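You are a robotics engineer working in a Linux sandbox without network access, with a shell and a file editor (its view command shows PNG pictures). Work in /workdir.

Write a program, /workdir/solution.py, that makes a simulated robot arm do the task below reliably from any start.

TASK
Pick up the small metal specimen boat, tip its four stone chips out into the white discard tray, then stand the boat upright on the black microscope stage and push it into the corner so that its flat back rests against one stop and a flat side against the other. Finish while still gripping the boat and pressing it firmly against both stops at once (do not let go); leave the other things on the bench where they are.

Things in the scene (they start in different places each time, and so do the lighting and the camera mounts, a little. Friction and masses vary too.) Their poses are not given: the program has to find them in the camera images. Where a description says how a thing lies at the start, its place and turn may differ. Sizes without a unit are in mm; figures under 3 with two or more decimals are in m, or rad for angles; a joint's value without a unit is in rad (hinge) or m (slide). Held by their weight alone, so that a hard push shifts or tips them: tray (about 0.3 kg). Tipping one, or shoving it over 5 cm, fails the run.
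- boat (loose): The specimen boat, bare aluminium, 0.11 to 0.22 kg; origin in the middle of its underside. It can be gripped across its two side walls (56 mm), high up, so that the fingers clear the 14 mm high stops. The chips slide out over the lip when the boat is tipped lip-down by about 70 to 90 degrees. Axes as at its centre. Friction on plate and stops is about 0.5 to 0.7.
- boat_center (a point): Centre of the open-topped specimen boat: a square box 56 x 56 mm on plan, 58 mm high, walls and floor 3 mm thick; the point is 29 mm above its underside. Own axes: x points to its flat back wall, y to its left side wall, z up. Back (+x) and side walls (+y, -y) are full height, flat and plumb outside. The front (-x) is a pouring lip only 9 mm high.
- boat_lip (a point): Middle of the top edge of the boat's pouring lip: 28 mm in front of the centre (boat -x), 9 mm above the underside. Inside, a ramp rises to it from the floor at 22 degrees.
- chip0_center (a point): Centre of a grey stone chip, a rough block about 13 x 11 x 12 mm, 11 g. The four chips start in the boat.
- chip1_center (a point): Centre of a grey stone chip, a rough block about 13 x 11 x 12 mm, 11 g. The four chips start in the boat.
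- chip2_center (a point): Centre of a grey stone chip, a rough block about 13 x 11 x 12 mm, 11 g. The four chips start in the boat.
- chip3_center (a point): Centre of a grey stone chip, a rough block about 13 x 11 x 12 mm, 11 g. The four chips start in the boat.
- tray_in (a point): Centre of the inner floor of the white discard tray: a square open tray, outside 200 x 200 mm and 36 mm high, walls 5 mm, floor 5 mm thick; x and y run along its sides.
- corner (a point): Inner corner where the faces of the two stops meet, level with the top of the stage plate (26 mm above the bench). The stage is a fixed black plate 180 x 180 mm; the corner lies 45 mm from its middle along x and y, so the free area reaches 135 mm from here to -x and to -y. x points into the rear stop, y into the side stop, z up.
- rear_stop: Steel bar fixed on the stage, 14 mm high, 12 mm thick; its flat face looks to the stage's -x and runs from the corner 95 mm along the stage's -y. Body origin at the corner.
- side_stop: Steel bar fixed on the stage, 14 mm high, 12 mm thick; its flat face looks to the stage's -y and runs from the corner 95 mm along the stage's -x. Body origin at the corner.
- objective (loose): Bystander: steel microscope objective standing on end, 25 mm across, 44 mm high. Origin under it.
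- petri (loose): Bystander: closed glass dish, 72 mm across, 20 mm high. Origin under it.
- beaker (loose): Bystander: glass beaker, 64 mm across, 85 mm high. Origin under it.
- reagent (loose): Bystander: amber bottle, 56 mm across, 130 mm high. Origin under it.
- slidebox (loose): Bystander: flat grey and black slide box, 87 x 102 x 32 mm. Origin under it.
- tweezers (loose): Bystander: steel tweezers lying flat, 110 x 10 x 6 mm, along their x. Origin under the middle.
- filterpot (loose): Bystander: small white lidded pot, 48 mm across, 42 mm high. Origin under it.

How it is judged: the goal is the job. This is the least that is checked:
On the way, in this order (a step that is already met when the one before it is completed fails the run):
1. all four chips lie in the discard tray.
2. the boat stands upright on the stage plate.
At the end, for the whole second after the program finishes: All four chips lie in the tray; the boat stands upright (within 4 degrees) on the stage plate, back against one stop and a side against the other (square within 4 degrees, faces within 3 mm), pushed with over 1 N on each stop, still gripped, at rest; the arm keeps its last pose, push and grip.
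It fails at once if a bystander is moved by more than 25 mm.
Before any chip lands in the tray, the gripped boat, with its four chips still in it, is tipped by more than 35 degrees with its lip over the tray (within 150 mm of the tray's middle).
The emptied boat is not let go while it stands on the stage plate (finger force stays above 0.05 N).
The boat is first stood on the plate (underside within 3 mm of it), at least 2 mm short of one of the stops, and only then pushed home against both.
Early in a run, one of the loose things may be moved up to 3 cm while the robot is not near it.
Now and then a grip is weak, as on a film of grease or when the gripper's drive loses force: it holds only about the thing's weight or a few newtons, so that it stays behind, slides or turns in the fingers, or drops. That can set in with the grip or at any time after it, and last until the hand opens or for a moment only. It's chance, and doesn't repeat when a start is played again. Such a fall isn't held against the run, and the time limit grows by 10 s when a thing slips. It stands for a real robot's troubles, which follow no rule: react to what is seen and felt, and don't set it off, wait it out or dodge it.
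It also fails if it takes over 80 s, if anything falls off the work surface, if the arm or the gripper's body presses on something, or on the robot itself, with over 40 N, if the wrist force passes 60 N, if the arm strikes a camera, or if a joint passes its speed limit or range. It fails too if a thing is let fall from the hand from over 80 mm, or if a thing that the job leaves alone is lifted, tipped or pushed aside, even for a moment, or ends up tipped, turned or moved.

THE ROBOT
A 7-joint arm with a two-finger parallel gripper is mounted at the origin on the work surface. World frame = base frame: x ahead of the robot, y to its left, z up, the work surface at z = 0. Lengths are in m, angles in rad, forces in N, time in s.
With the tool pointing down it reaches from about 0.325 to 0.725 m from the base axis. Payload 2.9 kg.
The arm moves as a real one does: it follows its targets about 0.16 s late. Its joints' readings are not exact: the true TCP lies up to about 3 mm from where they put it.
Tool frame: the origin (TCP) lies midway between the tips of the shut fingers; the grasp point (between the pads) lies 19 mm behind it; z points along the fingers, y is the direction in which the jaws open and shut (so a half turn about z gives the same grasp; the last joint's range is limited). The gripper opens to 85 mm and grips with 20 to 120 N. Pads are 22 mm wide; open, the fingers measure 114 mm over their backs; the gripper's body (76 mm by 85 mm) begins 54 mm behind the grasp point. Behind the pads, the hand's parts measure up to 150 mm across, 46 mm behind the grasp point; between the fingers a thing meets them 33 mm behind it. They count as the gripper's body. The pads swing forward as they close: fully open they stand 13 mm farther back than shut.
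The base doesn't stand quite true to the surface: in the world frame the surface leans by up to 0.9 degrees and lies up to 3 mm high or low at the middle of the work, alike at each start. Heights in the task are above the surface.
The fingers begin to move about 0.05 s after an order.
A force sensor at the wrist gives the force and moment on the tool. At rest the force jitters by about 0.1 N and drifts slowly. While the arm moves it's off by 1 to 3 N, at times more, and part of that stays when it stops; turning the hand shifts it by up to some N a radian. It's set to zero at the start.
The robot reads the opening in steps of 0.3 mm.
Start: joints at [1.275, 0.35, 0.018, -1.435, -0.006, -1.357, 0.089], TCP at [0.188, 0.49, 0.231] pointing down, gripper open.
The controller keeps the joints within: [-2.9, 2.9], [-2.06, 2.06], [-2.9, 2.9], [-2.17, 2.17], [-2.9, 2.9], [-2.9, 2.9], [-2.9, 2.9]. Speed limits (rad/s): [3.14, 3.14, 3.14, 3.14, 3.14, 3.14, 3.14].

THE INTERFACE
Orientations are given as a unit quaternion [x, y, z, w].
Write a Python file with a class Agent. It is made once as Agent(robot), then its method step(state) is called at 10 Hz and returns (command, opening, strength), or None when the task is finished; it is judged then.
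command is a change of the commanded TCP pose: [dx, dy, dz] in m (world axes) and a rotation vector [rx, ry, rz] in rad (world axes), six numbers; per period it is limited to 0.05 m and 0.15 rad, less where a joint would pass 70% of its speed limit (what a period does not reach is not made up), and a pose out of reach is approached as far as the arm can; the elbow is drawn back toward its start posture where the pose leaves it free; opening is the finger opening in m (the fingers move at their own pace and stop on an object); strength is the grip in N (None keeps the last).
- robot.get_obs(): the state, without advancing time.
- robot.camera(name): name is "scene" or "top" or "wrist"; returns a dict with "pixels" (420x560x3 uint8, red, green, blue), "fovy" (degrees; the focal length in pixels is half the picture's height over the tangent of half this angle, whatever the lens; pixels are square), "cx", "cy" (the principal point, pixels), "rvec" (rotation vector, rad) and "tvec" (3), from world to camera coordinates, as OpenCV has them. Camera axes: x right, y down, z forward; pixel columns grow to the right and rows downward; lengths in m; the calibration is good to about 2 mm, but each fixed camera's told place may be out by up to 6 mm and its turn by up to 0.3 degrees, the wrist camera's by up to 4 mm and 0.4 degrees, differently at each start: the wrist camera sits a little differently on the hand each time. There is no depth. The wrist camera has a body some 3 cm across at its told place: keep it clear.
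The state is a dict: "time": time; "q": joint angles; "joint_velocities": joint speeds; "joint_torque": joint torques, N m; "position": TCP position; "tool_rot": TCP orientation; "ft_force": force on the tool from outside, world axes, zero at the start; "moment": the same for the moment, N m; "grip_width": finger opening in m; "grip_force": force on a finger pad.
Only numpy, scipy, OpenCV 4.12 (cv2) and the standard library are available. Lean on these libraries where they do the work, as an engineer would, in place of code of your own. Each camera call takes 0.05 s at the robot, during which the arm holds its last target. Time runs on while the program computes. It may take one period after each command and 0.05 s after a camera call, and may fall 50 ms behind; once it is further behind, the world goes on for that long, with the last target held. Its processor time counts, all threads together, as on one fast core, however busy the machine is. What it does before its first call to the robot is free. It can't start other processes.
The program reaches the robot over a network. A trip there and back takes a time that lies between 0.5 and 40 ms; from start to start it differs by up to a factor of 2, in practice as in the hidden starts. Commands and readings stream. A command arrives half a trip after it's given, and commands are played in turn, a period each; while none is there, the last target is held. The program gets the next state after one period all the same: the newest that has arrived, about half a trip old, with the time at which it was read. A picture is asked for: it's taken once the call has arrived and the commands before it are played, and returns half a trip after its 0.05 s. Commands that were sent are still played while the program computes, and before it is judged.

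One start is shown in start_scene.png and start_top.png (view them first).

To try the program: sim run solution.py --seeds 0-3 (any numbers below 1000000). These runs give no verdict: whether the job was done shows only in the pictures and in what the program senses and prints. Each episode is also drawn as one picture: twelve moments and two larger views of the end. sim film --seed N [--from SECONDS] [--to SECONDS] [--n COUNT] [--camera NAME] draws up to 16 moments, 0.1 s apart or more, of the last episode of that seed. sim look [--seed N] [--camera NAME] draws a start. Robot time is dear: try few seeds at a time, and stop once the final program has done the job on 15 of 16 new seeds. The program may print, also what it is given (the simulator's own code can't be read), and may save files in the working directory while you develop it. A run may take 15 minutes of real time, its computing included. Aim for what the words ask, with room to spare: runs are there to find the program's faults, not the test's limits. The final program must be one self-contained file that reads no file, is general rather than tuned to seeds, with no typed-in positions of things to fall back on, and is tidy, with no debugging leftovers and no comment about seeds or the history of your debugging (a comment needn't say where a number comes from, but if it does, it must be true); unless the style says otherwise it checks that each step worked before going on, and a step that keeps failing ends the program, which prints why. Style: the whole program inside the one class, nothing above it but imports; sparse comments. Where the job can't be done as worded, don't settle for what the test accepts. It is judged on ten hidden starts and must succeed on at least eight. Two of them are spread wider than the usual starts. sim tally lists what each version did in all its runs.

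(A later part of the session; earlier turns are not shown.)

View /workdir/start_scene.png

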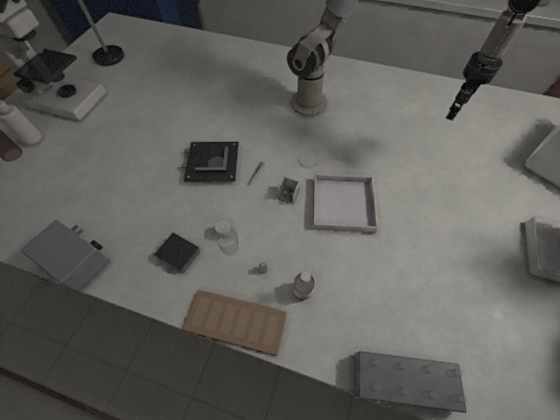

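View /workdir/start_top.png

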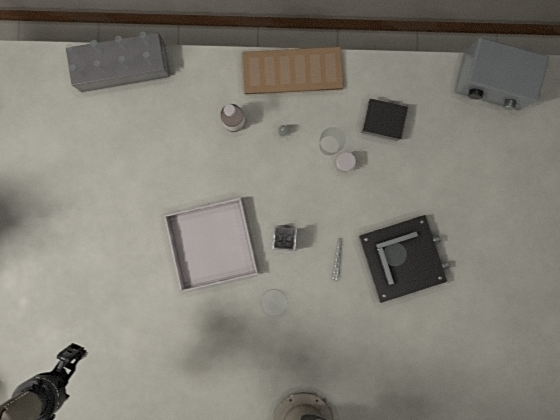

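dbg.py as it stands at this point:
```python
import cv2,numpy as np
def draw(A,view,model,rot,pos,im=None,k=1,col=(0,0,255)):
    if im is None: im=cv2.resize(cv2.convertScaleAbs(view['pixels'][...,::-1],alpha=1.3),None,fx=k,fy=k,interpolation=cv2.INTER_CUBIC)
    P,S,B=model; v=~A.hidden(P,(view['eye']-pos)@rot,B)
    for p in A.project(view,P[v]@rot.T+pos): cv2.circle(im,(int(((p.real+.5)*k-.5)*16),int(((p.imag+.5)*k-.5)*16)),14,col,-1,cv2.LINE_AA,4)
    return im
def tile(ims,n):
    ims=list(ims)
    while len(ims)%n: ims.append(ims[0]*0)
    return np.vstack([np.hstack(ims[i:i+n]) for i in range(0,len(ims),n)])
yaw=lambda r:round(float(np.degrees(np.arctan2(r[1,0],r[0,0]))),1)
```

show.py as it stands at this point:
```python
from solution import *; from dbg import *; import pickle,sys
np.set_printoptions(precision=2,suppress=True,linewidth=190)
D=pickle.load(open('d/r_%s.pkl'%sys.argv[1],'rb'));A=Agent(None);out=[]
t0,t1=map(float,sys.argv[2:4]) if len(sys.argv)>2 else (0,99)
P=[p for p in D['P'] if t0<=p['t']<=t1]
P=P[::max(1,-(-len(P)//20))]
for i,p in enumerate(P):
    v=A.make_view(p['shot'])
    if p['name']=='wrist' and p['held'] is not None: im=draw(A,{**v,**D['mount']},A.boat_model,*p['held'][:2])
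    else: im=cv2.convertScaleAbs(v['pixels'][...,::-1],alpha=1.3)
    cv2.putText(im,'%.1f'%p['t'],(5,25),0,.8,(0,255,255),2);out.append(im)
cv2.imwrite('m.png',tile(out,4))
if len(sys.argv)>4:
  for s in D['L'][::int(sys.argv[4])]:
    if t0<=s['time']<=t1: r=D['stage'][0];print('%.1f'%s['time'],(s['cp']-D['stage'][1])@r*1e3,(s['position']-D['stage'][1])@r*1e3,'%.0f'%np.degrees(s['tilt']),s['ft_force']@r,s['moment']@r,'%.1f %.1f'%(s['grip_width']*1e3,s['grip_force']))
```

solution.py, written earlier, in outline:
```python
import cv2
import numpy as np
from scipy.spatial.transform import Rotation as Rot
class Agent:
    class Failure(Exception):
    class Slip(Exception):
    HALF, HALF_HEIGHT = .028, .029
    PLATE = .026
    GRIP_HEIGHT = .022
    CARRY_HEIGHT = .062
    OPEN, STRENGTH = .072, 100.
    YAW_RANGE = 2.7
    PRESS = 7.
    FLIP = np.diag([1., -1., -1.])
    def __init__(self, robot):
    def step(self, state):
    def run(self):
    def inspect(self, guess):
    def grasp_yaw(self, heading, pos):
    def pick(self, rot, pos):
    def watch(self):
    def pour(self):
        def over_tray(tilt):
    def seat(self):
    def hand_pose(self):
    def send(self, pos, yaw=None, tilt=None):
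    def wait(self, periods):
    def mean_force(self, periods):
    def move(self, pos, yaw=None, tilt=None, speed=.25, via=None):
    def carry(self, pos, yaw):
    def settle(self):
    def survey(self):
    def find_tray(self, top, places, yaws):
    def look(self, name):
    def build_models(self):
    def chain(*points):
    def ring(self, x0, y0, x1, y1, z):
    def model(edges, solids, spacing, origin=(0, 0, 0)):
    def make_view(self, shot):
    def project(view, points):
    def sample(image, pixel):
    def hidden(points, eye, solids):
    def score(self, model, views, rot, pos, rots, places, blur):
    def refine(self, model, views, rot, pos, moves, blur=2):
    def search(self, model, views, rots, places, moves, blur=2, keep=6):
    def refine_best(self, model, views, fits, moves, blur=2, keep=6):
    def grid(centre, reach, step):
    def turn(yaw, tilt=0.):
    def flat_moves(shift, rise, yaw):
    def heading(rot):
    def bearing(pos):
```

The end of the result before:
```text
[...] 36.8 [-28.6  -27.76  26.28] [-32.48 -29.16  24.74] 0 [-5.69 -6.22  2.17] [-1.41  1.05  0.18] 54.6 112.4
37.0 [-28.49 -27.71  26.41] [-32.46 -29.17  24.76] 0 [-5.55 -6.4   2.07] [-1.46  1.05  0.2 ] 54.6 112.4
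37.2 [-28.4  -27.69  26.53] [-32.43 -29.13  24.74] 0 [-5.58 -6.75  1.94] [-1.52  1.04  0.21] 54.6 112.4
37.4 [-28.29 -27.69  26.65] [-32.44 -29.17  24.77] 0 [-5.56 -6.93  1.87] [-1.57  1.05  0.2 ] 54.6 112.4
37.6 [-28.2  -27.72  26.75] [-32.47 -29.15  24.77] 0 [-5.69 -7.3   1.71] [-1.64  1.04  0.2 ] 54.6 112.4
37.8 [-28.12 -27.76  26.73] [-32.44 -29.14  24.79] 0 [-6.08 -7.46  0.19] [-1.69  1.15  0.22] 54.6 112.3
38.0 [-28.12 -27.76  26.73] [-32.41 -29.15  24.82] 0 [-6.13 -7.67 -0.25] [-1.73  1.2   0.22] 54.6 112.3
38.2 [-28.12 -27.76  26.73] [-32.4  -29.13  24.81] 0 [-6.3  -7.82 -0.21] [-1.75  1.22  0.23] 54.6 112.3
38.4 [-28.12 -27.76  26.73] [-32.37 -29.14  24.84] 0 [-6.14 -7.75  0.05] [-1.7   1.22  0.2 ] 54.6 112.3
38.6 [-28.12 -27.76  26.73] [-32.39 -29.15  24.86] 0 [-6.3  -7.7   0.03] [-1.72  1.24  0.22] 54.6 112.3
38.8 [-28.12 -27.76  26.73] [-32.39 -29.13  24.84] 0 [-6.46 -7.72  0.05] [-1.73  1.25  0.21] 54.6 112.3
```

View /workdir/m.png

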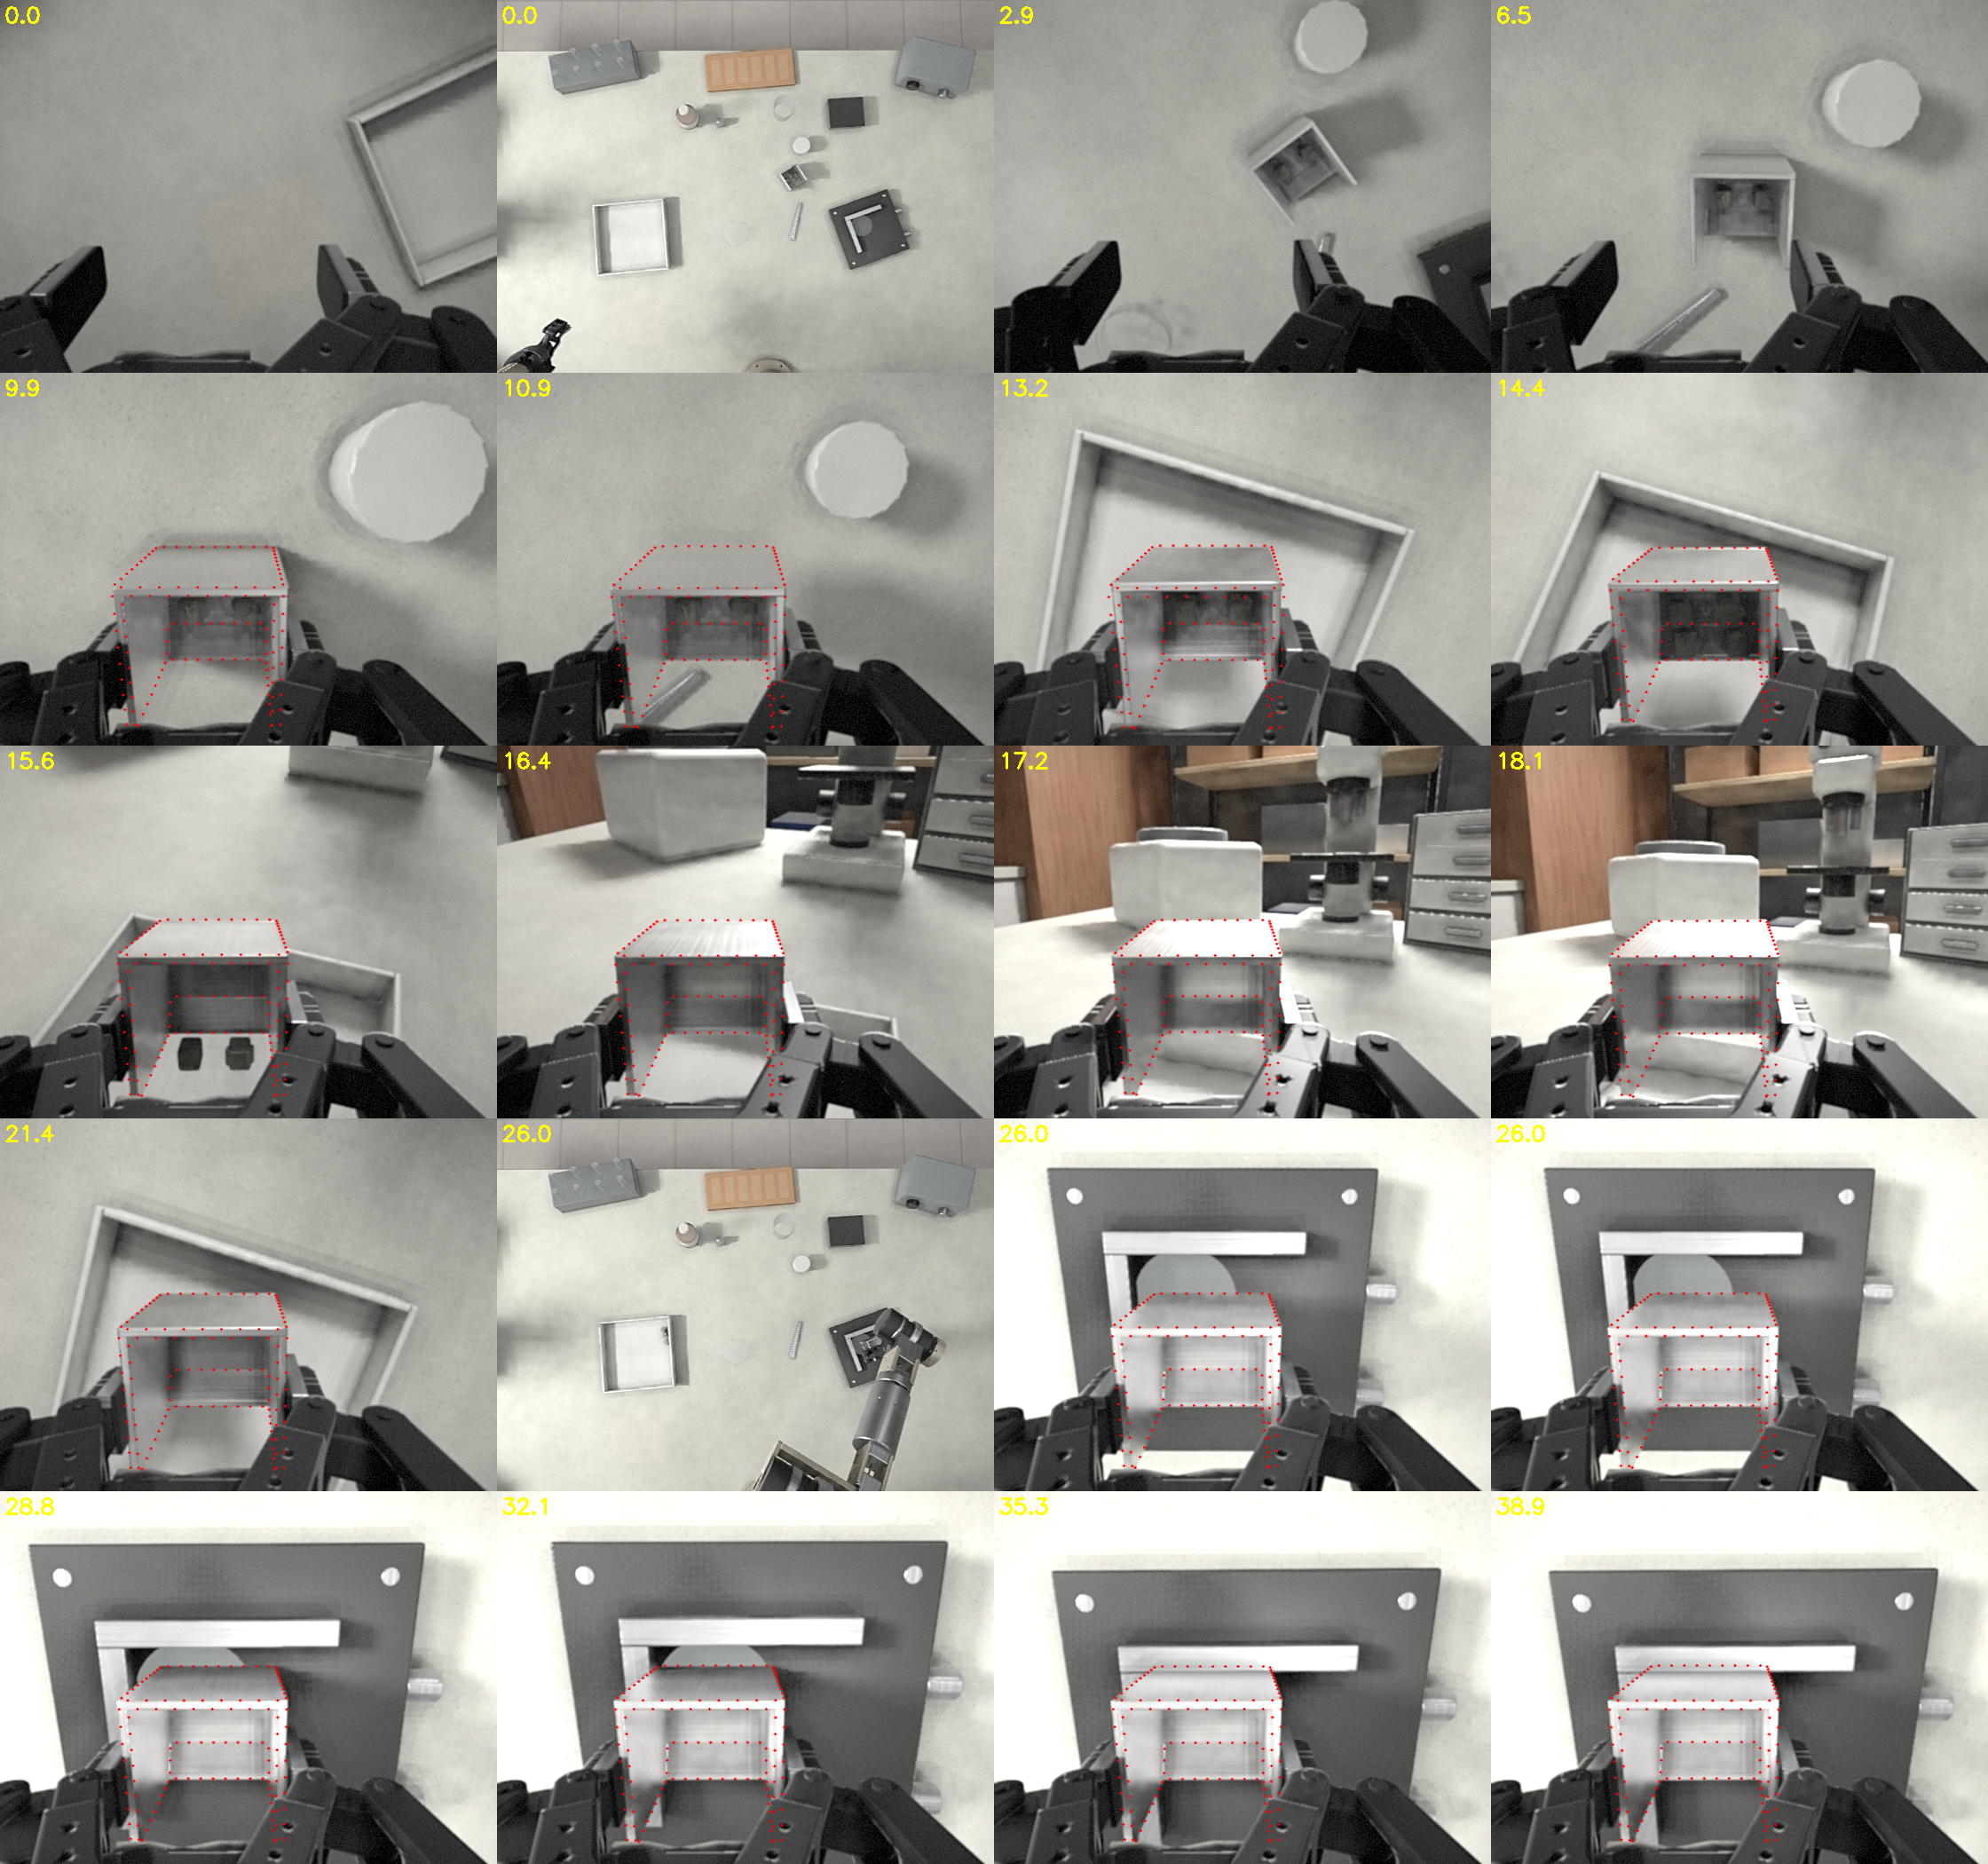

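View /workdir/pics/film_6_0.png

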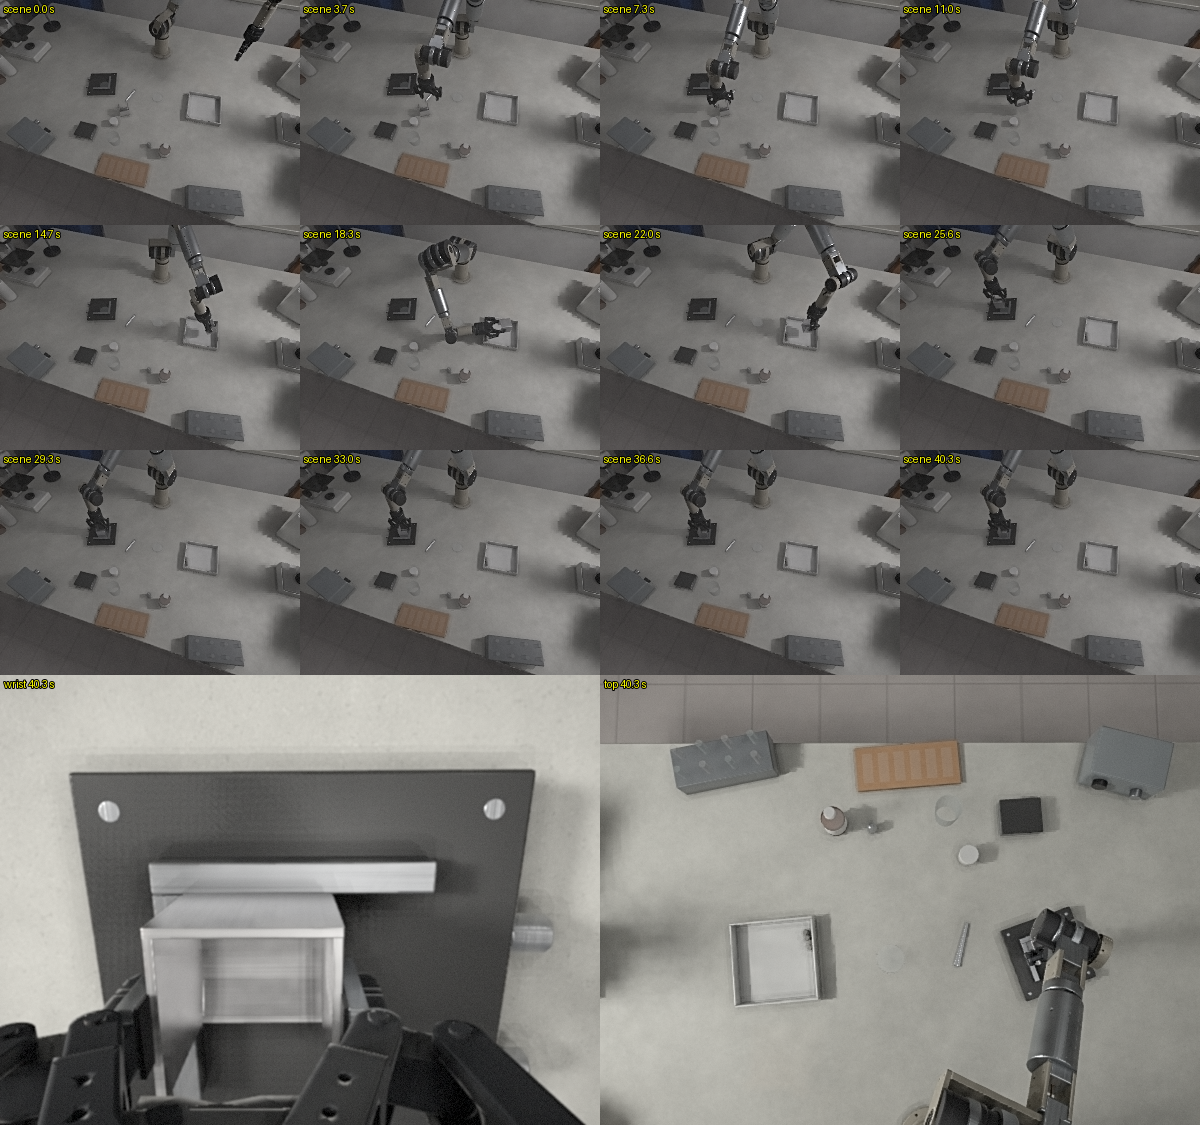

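```bash
cd /workdir; cat > t4.py <<'E'
from solution import *; from dbg import *; import pickle,sys
np.set_printoptions(precision=2,suppress=True,linewidth=190)
D=pickle.load(open('d/r_469_227.pkl','rb'));A=Agent(None);out=[];ref=None
for p in D['P']:
    if p['name']!='wrist' or p['held'] is None: continue
    v={**A.make_view(p['shot']),**D['mount']}
    r,q=np.eye(3),np.array([0,0,.007])
    for i in range(2): s,r,q=A.refine(A.boat_model,[v],r,q,np.diag([.002,.001,.002,0.003,.02,0.003]),blur=3-i)
    P=A.boat_model[0];px=A.project(v,P@r.T+q);vis=~A.hidden(P,v['eye']-q,A.boat_model[2])&(px.imag<330)
    if ref is None: ref=px
    print(round(p['t'],1),round(s,2),Rot.from_matrix(r).as_rotvec(degrees=True),q*1e3,np.sqrt(np.mean(abs(px-ref)[vis]**2)).round(1))
    out.append(draw(A,v,A.boat_model,r,q,k=3)[540:1260,330:1050])
for d,a in (([0,0,-.003],0),([.002,0,0],0),([0,0,0],.05)):
    g=np.array([0,0,.02]);p2=A.project(v,(P@r.T+q-g)@A.turn(0,a).T+g+d);print(d,a,np.sqrt(np.mean(abs(px-p2)[vis]**2)))
cv2.imwrite('m.png',tile([out[i] for i in (0,2,4,-1)],2))
E
export OMP_NUM_THREADS=1; python3 t4.py
```

View /workdir/m.png

```text
9.9 0.45 [-0.79  0.65  0.5 ] [-1.73  0.11  3.82] 0.0
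10.9 0.45 [-0.8   0.28  0.24] [-2.05  0.4   2.81] 0.9
13.2 0.58 [-0.16  2.17  0.27] [-0.09 -1.34  4.75] 6.5
14.4 0.6 [0.39 1.94 0.25] [ 0.64 -1.49  6.41] 6.7
15.6 0.61 [ 0.32  1.39 -0.02] [ 0.14 -1.13  6.01] 5.2
16.4 0.5 [ 0.08  1.4  -0.11] [-0.17 -1.22  4.8 ] 5.8
17.2 0.58 [-0.34  1.23 -0.06] [-0.04 -1.48  5.65] 5.5
18.1 0.54 [ 0.06  1.55 -0.25] [-0.29 -1.37  5.57] 5.5
21.4 0.57 [-0.14  2.02  0.02] [-0.05 -1.04  5.17] 5.7
26.0 0.55 [-0.48  1.92  0.2 ] [ 0.13 -1.56  5.76] 6.1
26.0 0.55 [-0.51  2.13  0.2 ] [-0.07 -1.5   5.6 ] 6.0
28.8 0.61 [-0.46  1.95  0.24] [-0.03 -1.36  5.24] 5.9
32.1 0.62 [-0.55  2.12  0.12] [ 0.08 -1.74  6.03] 6.4
35.3 0.6 [-0.38  1.73 -0.07] [ 0.28 -1.6   6.15] 6.2
38.9 0.6 [-0.47  1.78 -0.12] [ 0.2  -1.64  5.95] 6.4
[0, 0, -0.003] 0 3.7045980419241133
[0.002, 0, 0] 0 5.393221646437487
[0, 0, 0] 0.05 3.838504816323733
```

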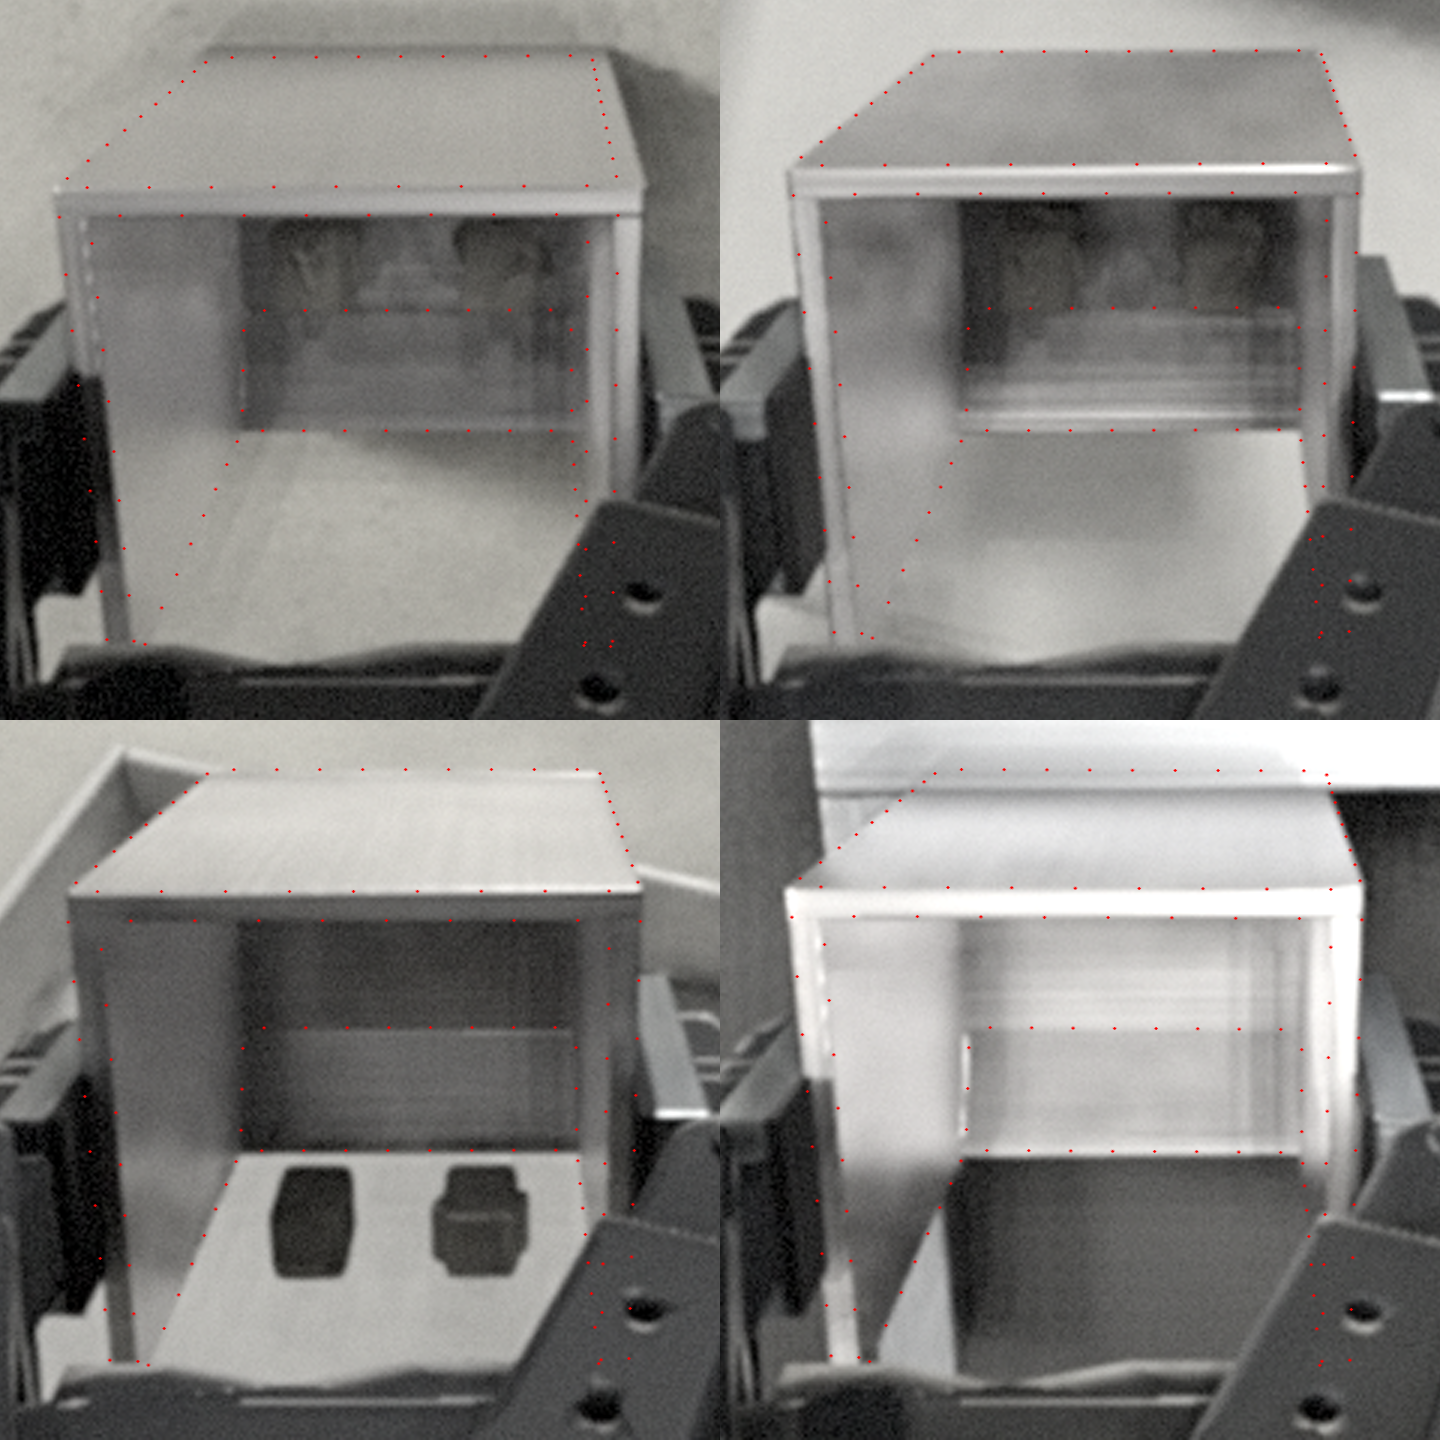

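```bash
cd /workdir; python3 show.py 469_227 10.8 19 1 | head -75
```

```text
10.9 [160.05 113.74  55.54] [160.7  111.14  48.29] 0 [-0.07  0.07 -1.7 ] [-0.    0.02 -0.02] 54.6 106.2
11.1 [159.19 120.92  55.57] [160.62 111.36  53.82] 0 [ 0.37 -0.11 -2.36] [-0.02  0.    0.01] 54.6 106.2
11.2 [157.84 132.73  55.63] [160.89 111.88  55.23] 0 [-0.39 -0.02 -3.06] [-0.02  0.04 -0.01] 54.6 106.2
11.2 [156.08 148.95  55.71] [160.89 114.83  57.34] 0 [ 0.05 -0.63 -1.7 ] [-0.09  0.02 -0.  ] 54.6 106.2
11.3 [154.04 169.29  55.81] [159.29 124.44  56.67] 0 [-0.47 -0.4  -2.27] [-0.04  0.02  0.  ] 54.6 106.2
11.4 [151.86 193.36  55.92] [157.81 138.51  56.27] 0 [-0.14 -0.96 -3.32] [-0.05  0.02 -0.02] 54.6 106.2
11.6 [149.69 220.72  56.05] [156.12 156.6   56.16] 0 [-0.33 -0.33 -2.68] [-0.04  0.02 -0.  ] 54.6 106.2
11.7 [147.69 250.86  56.2 ] [154.43 178.22  56.4 ] 0 [ 0.34 -0.73 -1.43] [-0.03  0.01 -0.01] 54.6 106.2
11.8 [145.98 283.22  56.35] [152.61 203.25  56.65] 0 [-0.21 -1.4  -2.14] [-0.03  0.03  0.01] 54.6 106.2
11.8 [144.69 317.19  56.51] [150.8  231.33  56.87] 0 [-0.82 -0.71 -1.74] [-0.04  0.04 -0.  ] 54.6 106.2
11.9 [143.89 352.14  56.68] [149.17 262.01  57.14] 0 [ 1.07 -1.16 -2.87] [-0.01  0.03 -0.01] 54.6 106.1
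12.1 [143.64 387.43  56.85] [147.84 294.64  57.38] 0 [-0.04  0.45 -2.85] [0.02 0.   0.01] 55.8 22.0
12.2 [143.92 422.39  57.02] [146.73 328.59  57.53] 0 [ 0.67 -0.49 -2.69] [-0.01  0.04 -0.01] 54.6 109.5
12.2 [144.72 456.37  57.18] [146.21 363.38  57.78] 0 [ 0.07  1.33 -2.46] [ 0.    0.03 -0.01] 54.6 109.5
12.3 [145.95 488.74  57.33] [146.44 398.29  57.96] 0 [ 0.82  0.92 -2.76] [ 0.02  0.02 -0.  ] 54.6 109.5
12.4 [147.51 518.9   57.48] [145.51 432.51  58.27] 0 [-1.72  1.16 -1.92] [ 0.02  0.04 -0.  ] 54.6 109.5
12.6 [149.28 546.28  57.61] [144.51 465.1   59.73] 0 [-0.18  1.62 -1.58] [0.04 0.02 0.  ] 54.6 109.5
12.7 [151.11 570.37  57.72] [145.79 496.4   60.34] 0 [-0.2   0.85 -1.99] [ 0.04  0.02 -0.  ] 54.6 109.5
12.8 [152.86 590.73  57.82] [147.21 525.4   60.63] 0 [-1.58  0.66 -1.59] [0.05 0.04 0.  ] 54.6 109.5
12.8 [154.38 606.97  57.9 ] [148.67 551.57  60.8 ] 0 [-1.04  0.97 -2.14] [ 0.02  0.03 -0.01] 54.6 109.5
12.9 [155.56 618.8   57.95] [150.2  574.4   60.95] 0 [-0.97  0.13 -1.61] [0.05 0.06 0.01] 54.6 109.5
13.1 [156.31 625.98  57.99] [152.16 593.18  60.32] 0 [-0.76  0.02 -1.91] [0.02 0.07 0.01] 54.6 109.5
13.2 [156.56 628.39  58.  ] [153.56 610.17  59.29] 0 [-0.29  0.68 -2.47] [ 0.09  0.05 -0.  ] 54.6 109.5
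13.2 [156.58 628.18  57.92] [155.17 620.88  58.6 ] 1 [-0.61  1.   -2.47] [ 0.06  0.05 -0.  ] 54.6 109.5
13.4 [156.61 627.58  57.7 ] [156.5  627.37  58.  ] 2 [-0.76  1.23 -2.28] [0.04 0.06 0.  ] 54.6 109.5
13.5 [156.66 626.62  57.35] [156.66 626.66  57.94] 5 [-0.72  0.83 -1.77] [-0.02  0.05 -0.  ] 54.6 109.5
13.6 [156.73 625.4   56.91] [156.79 628.32  56.79] 9 [-0.37  0.79 -2.24] [-0.03  0.01 -0.  ] 54.6 109.5
13.7 [156.8 624.   56.4] [157.5  629.97  55.05] 13 [-0.75  1.28 -2.64] [-0.02  0.04  0.  ] 54.6 109.5
13.8 [156.88 622.54  55.86] [156.94 626.74  54.09] 17 [-1.52  0.5  -2.44] [-0.08  0.07  0.  ] 54.6 109.5
13.9 [156.96 621.15  55.35] [157.97 622.79  53.35] 21 [-1.19  0.09 -2.33] [-0.2  -0.01  0.01] 54.6 109.5
14.0 [157.03 619.92  54.9 ] [158.77 619.46  52.7 ] 25 [-0.93  0.65 -2.01] [-0.26 -0.   -0.01] 54.6 109.5
14.1 [157.08 618.97  54.56] [160.03 615.19  51.98] 28 [-0.35  0.04 -1.77] [-0.35 -0.01 -0.01] 54.6 109.5
14.2 [157.11 618.36  54.33] [160.71 612.18  51.28] 29 [-0.37 -0.01 -2.65] [-0.43  0.01  0.  ] 54.6 109.5
14.3 [157.12 618.15  54.26] [161.24 610.91  52.36] 30 [-0.71  0.34 -2.09] [-0.47 -0.    0.  ] 54.6 109.5
14.4 [157.14 617.85  54.37] [162.16 609.7   54.19] 31 [-0.37 -0.2  -2.23] [-0.52  0.01 -0.01] 54.6 109.5
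14.6 [157.19 616.96  54.69] [161.8  611.01  55.13] 32 [-0.22  0.04 -2.58] [-0.55 -0.02 -0.01] 54.6 109.5
14.7 [157.26 615.57  55.21] [159.82 614.37  55.09] 35 [-0.52  0.6  -2.11] [-0.54 -0.   -0.  ] 54.6 109.5
14.8 [157.36 613.77  55.86] [158.18 617.47  54.92] 39 [-0.46  0.33 -1.67] [-0.59 -0.01 -0.  ] 54.6 109.5
14.9 [157.47 611.73  56.61] [157.07 620.71  55.28] 43 [-1.1   1.49 -2.02] [-0.46  0.01  0.02] 54.6 109.5
15.0 [157.59 609.6   57.39] [158.61 617.76  54.98] 47 [-0.32  0.35 -2.27] [-0.68 -0.05 -0.03] 54.6 109.5
15.1 [157.7  607.55  58.14] [158.52 615.38  55.03] 51 [-0.81  0.96 -1.8 ] [-0.69 -0.01  0.01] 54.6 109.9
15.2 [157.8  605.76  58.8 ] [158.61 612.81  55.11] 55 [-0.41  0.87 -1.91] [-0.74 -0.02 -0.01] 54.6 110.0
15.3 [157.87 604.36  59.31] [159.43 608.89  55.34] 58 [-0.49  0.67 -2.12] [-0.8  -0.01  0.03] 54.6 110.0
15.4 [157.92 603.47  59.64] [161.44 602.71  55.34] 59 [ 0.27 -2.19 -2.15] [-0.99 -0.07 -0.07] 54.6 110.0
15.5 [157.94 603.17  59.75] [160.61 601.79  55.73] 60 [-0.94  0.63 -1.25] [-0.81 -0.01  0.01] 54.6 110.0
15.6 [157.96 602.76  60.08] [159.93 600.43  55.68] 61 [-0.5  -0.75 -1.65] [-0.88 -0.03  0.01] 54.6 111.8
15.8 [158.02 601.61  61.04] [157.68 601.64  57.32] 63 [ 0.02  0.   -1.39] [-0.86 -0.04  0.  ] 54.6 112.4
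15.8 [158.12 599.88  62.46] [157.24 602.75  58.61] 66 [-0.55  0.34 -1.34] [-0.85 -0.02 -0.  ] 54.6 112.3
15.9 [158.23 597.84  64.15] [156.99 603.84  59.87] 70 [-0.27  0.47 -1.34] [-0.86 -0.02 -0.01] 54.6 112.1
16.1 [158.34 595.8   65.83] [155.85 605.51  60.92] 74 [-0.58  0.38 -1.85] [-0.93 -0.04 -0.01] 54.6 112.0
16.1 [158.43 594.07  67.26] [156.17 603.24  61.94] 77 [-0.13  0.02 -2.01] [-0.95 -0.04 -0.  ] 54.6 112.0
16.2 [158.5  592.91  68.21] [157.21 599.17  63.12] 79 [-0.57 -0.2  -1.36] [-0.95 -0.03  0.01] 54.6 112.0
16.4 [158.52 592.5   68.55] [159.13 593.27  64.04] 80 [-0.44 -1.97 -1.62] [-1.02 -0.05 -0.01] 54.6 112.0
16.4 [158.54 592.13  68.75] [158.95 592.34  65.37] 81 [-0.95  0.09 -1.62] [-0.98 -0.01  0.01] 54.6 112.0
16.6 [158.59 591.1   69.34] [159.05 591.92  67.48] 83 [-0.57 -0.02 -1.58] [-0.99 -0.03 -0.  ] 54.6 112.1
16.7 [158.68 589.61  70.18] [158.95 592.28  68.55] 86 [-0.52  0.7  -1.33] [-0.96 -0.04 -0.  ] 54.6 112.1
16.8 [158.77 587.96  71.12] [158.81 592.09  69.2 ] 89 [-0.33  0.16 -1.19] [-0.98 -0.05  0.01] 54.6 112.1
16.9 [158.85 586.46  71.97] [158.67 591.27  69.63] 92 [-0.45 -0.06 -1.56] [-0.98 -0.03  0.  ] 54.6 112.1
17.0 [158.9  585.43  72.55] [158.9  589.32  70.08] 94 [-0.7   0.08 -1.09] [-0.99 -0.03  0.  ] 54.6 112.1
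17.1 [158.92 585.06  72.76] [159.27 587.17  70.42] 95 [-0.36  0.11 -1.01] [-1.   -0.04  0.  ] 54.6 112.1
17.2 [158.92 585.06  72.76] [159.32 585.85  70.93] 95 [-0.55 -0.18 -1.93] [-1.03 -0.03  0.02] 54.6 112.1
17.4 [158.92 585.06  72.76] [159.34 584.96  71.97] 95 [-0.54 -0.41 -1.69] [-1.   -0.04  0.  ] 54.6 112.1
17.5 [158.92 585.06  72.76] [159.36 584.92  72.45] 95 [-0.64 -0.3  -1.81] [-0.98 -0.03  0.02] 54.6 112.1
17.6 [158.92 585.06  72.76] [159.43 584.86  72.93] 95 [-0.74 -0.3  -1.79] [-0.99 -0.05  0.01] 54.6 112.1
17.7 [158.92 585.06  72.76] [159.58 584.82  73.48] 95 [-1.   -0.06 -1.75] [-0.99 -0.05  0.02] 54.6 112.1
17.8 [158.92 585.06  72.76] [159.72 584.81  73.91] 95 [-0.83 -0.12 -1.59] [-1.   -0.03  0.04] 54.6 112.1
17.9 [158.92 585.06  72.76] [159.66 584.95  73.86] 95 [-0.64  0.18 -1.64] [-0.99 -0.04  0.02] 54.6 112.1
18.0 [158.92 585.06  72.76] [159.5  584.85  73.28] 95 [-0.73  0.07 -1.52] [-0.99 -0.03  0.02] 54.6 112.1
18.1 [158.91 585.28  72.72] [159.36 584.86  72.86] 95 [-0.37 -0.02 -1.48] [-0.99 -0.04 -0.  ] 54.6 112.1
18.2 [158.88 585.93  72.6 ] [159.16 585.03  72.35] 93 [-0.73 -0.17 -1.4 ] [-0.98 -0.04  0.01] 54.6 112.1
18.4 [158.82 586.98  72.41] [158.84 585.16  71.5 ] 91 [-0.28 -0.24 -1.37] [-1.   -0.05 -0.02] 54.6 112.1
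18.4 [158.74 588.4   72.16] [159.86 585.08  71.54] 89 [-0.23 -0.25 -1.51] [-1.   -0.04 -0.05] 54.6 112.1
18.6 [158.65 590.14  71.84] [160.76 585.93  72.21] 85 [-0.76  0.01 -1.25] [-1.01 -0.04  0.01] 54.6 112.1
18.6 [158.54 592.14  71.48] [160.58 587.56  72.67] 81 [-0.83  0.26 -2.03] [-1.   -0.04  0.02] 54.6 112.1
18.8 [158.42 594.34  71.08] [160.34 589.29  72.59] 77 [-0.63 -0.32 -1.3 ] [-0.99 -0.04 -0.  ] 54.6 112.1
```

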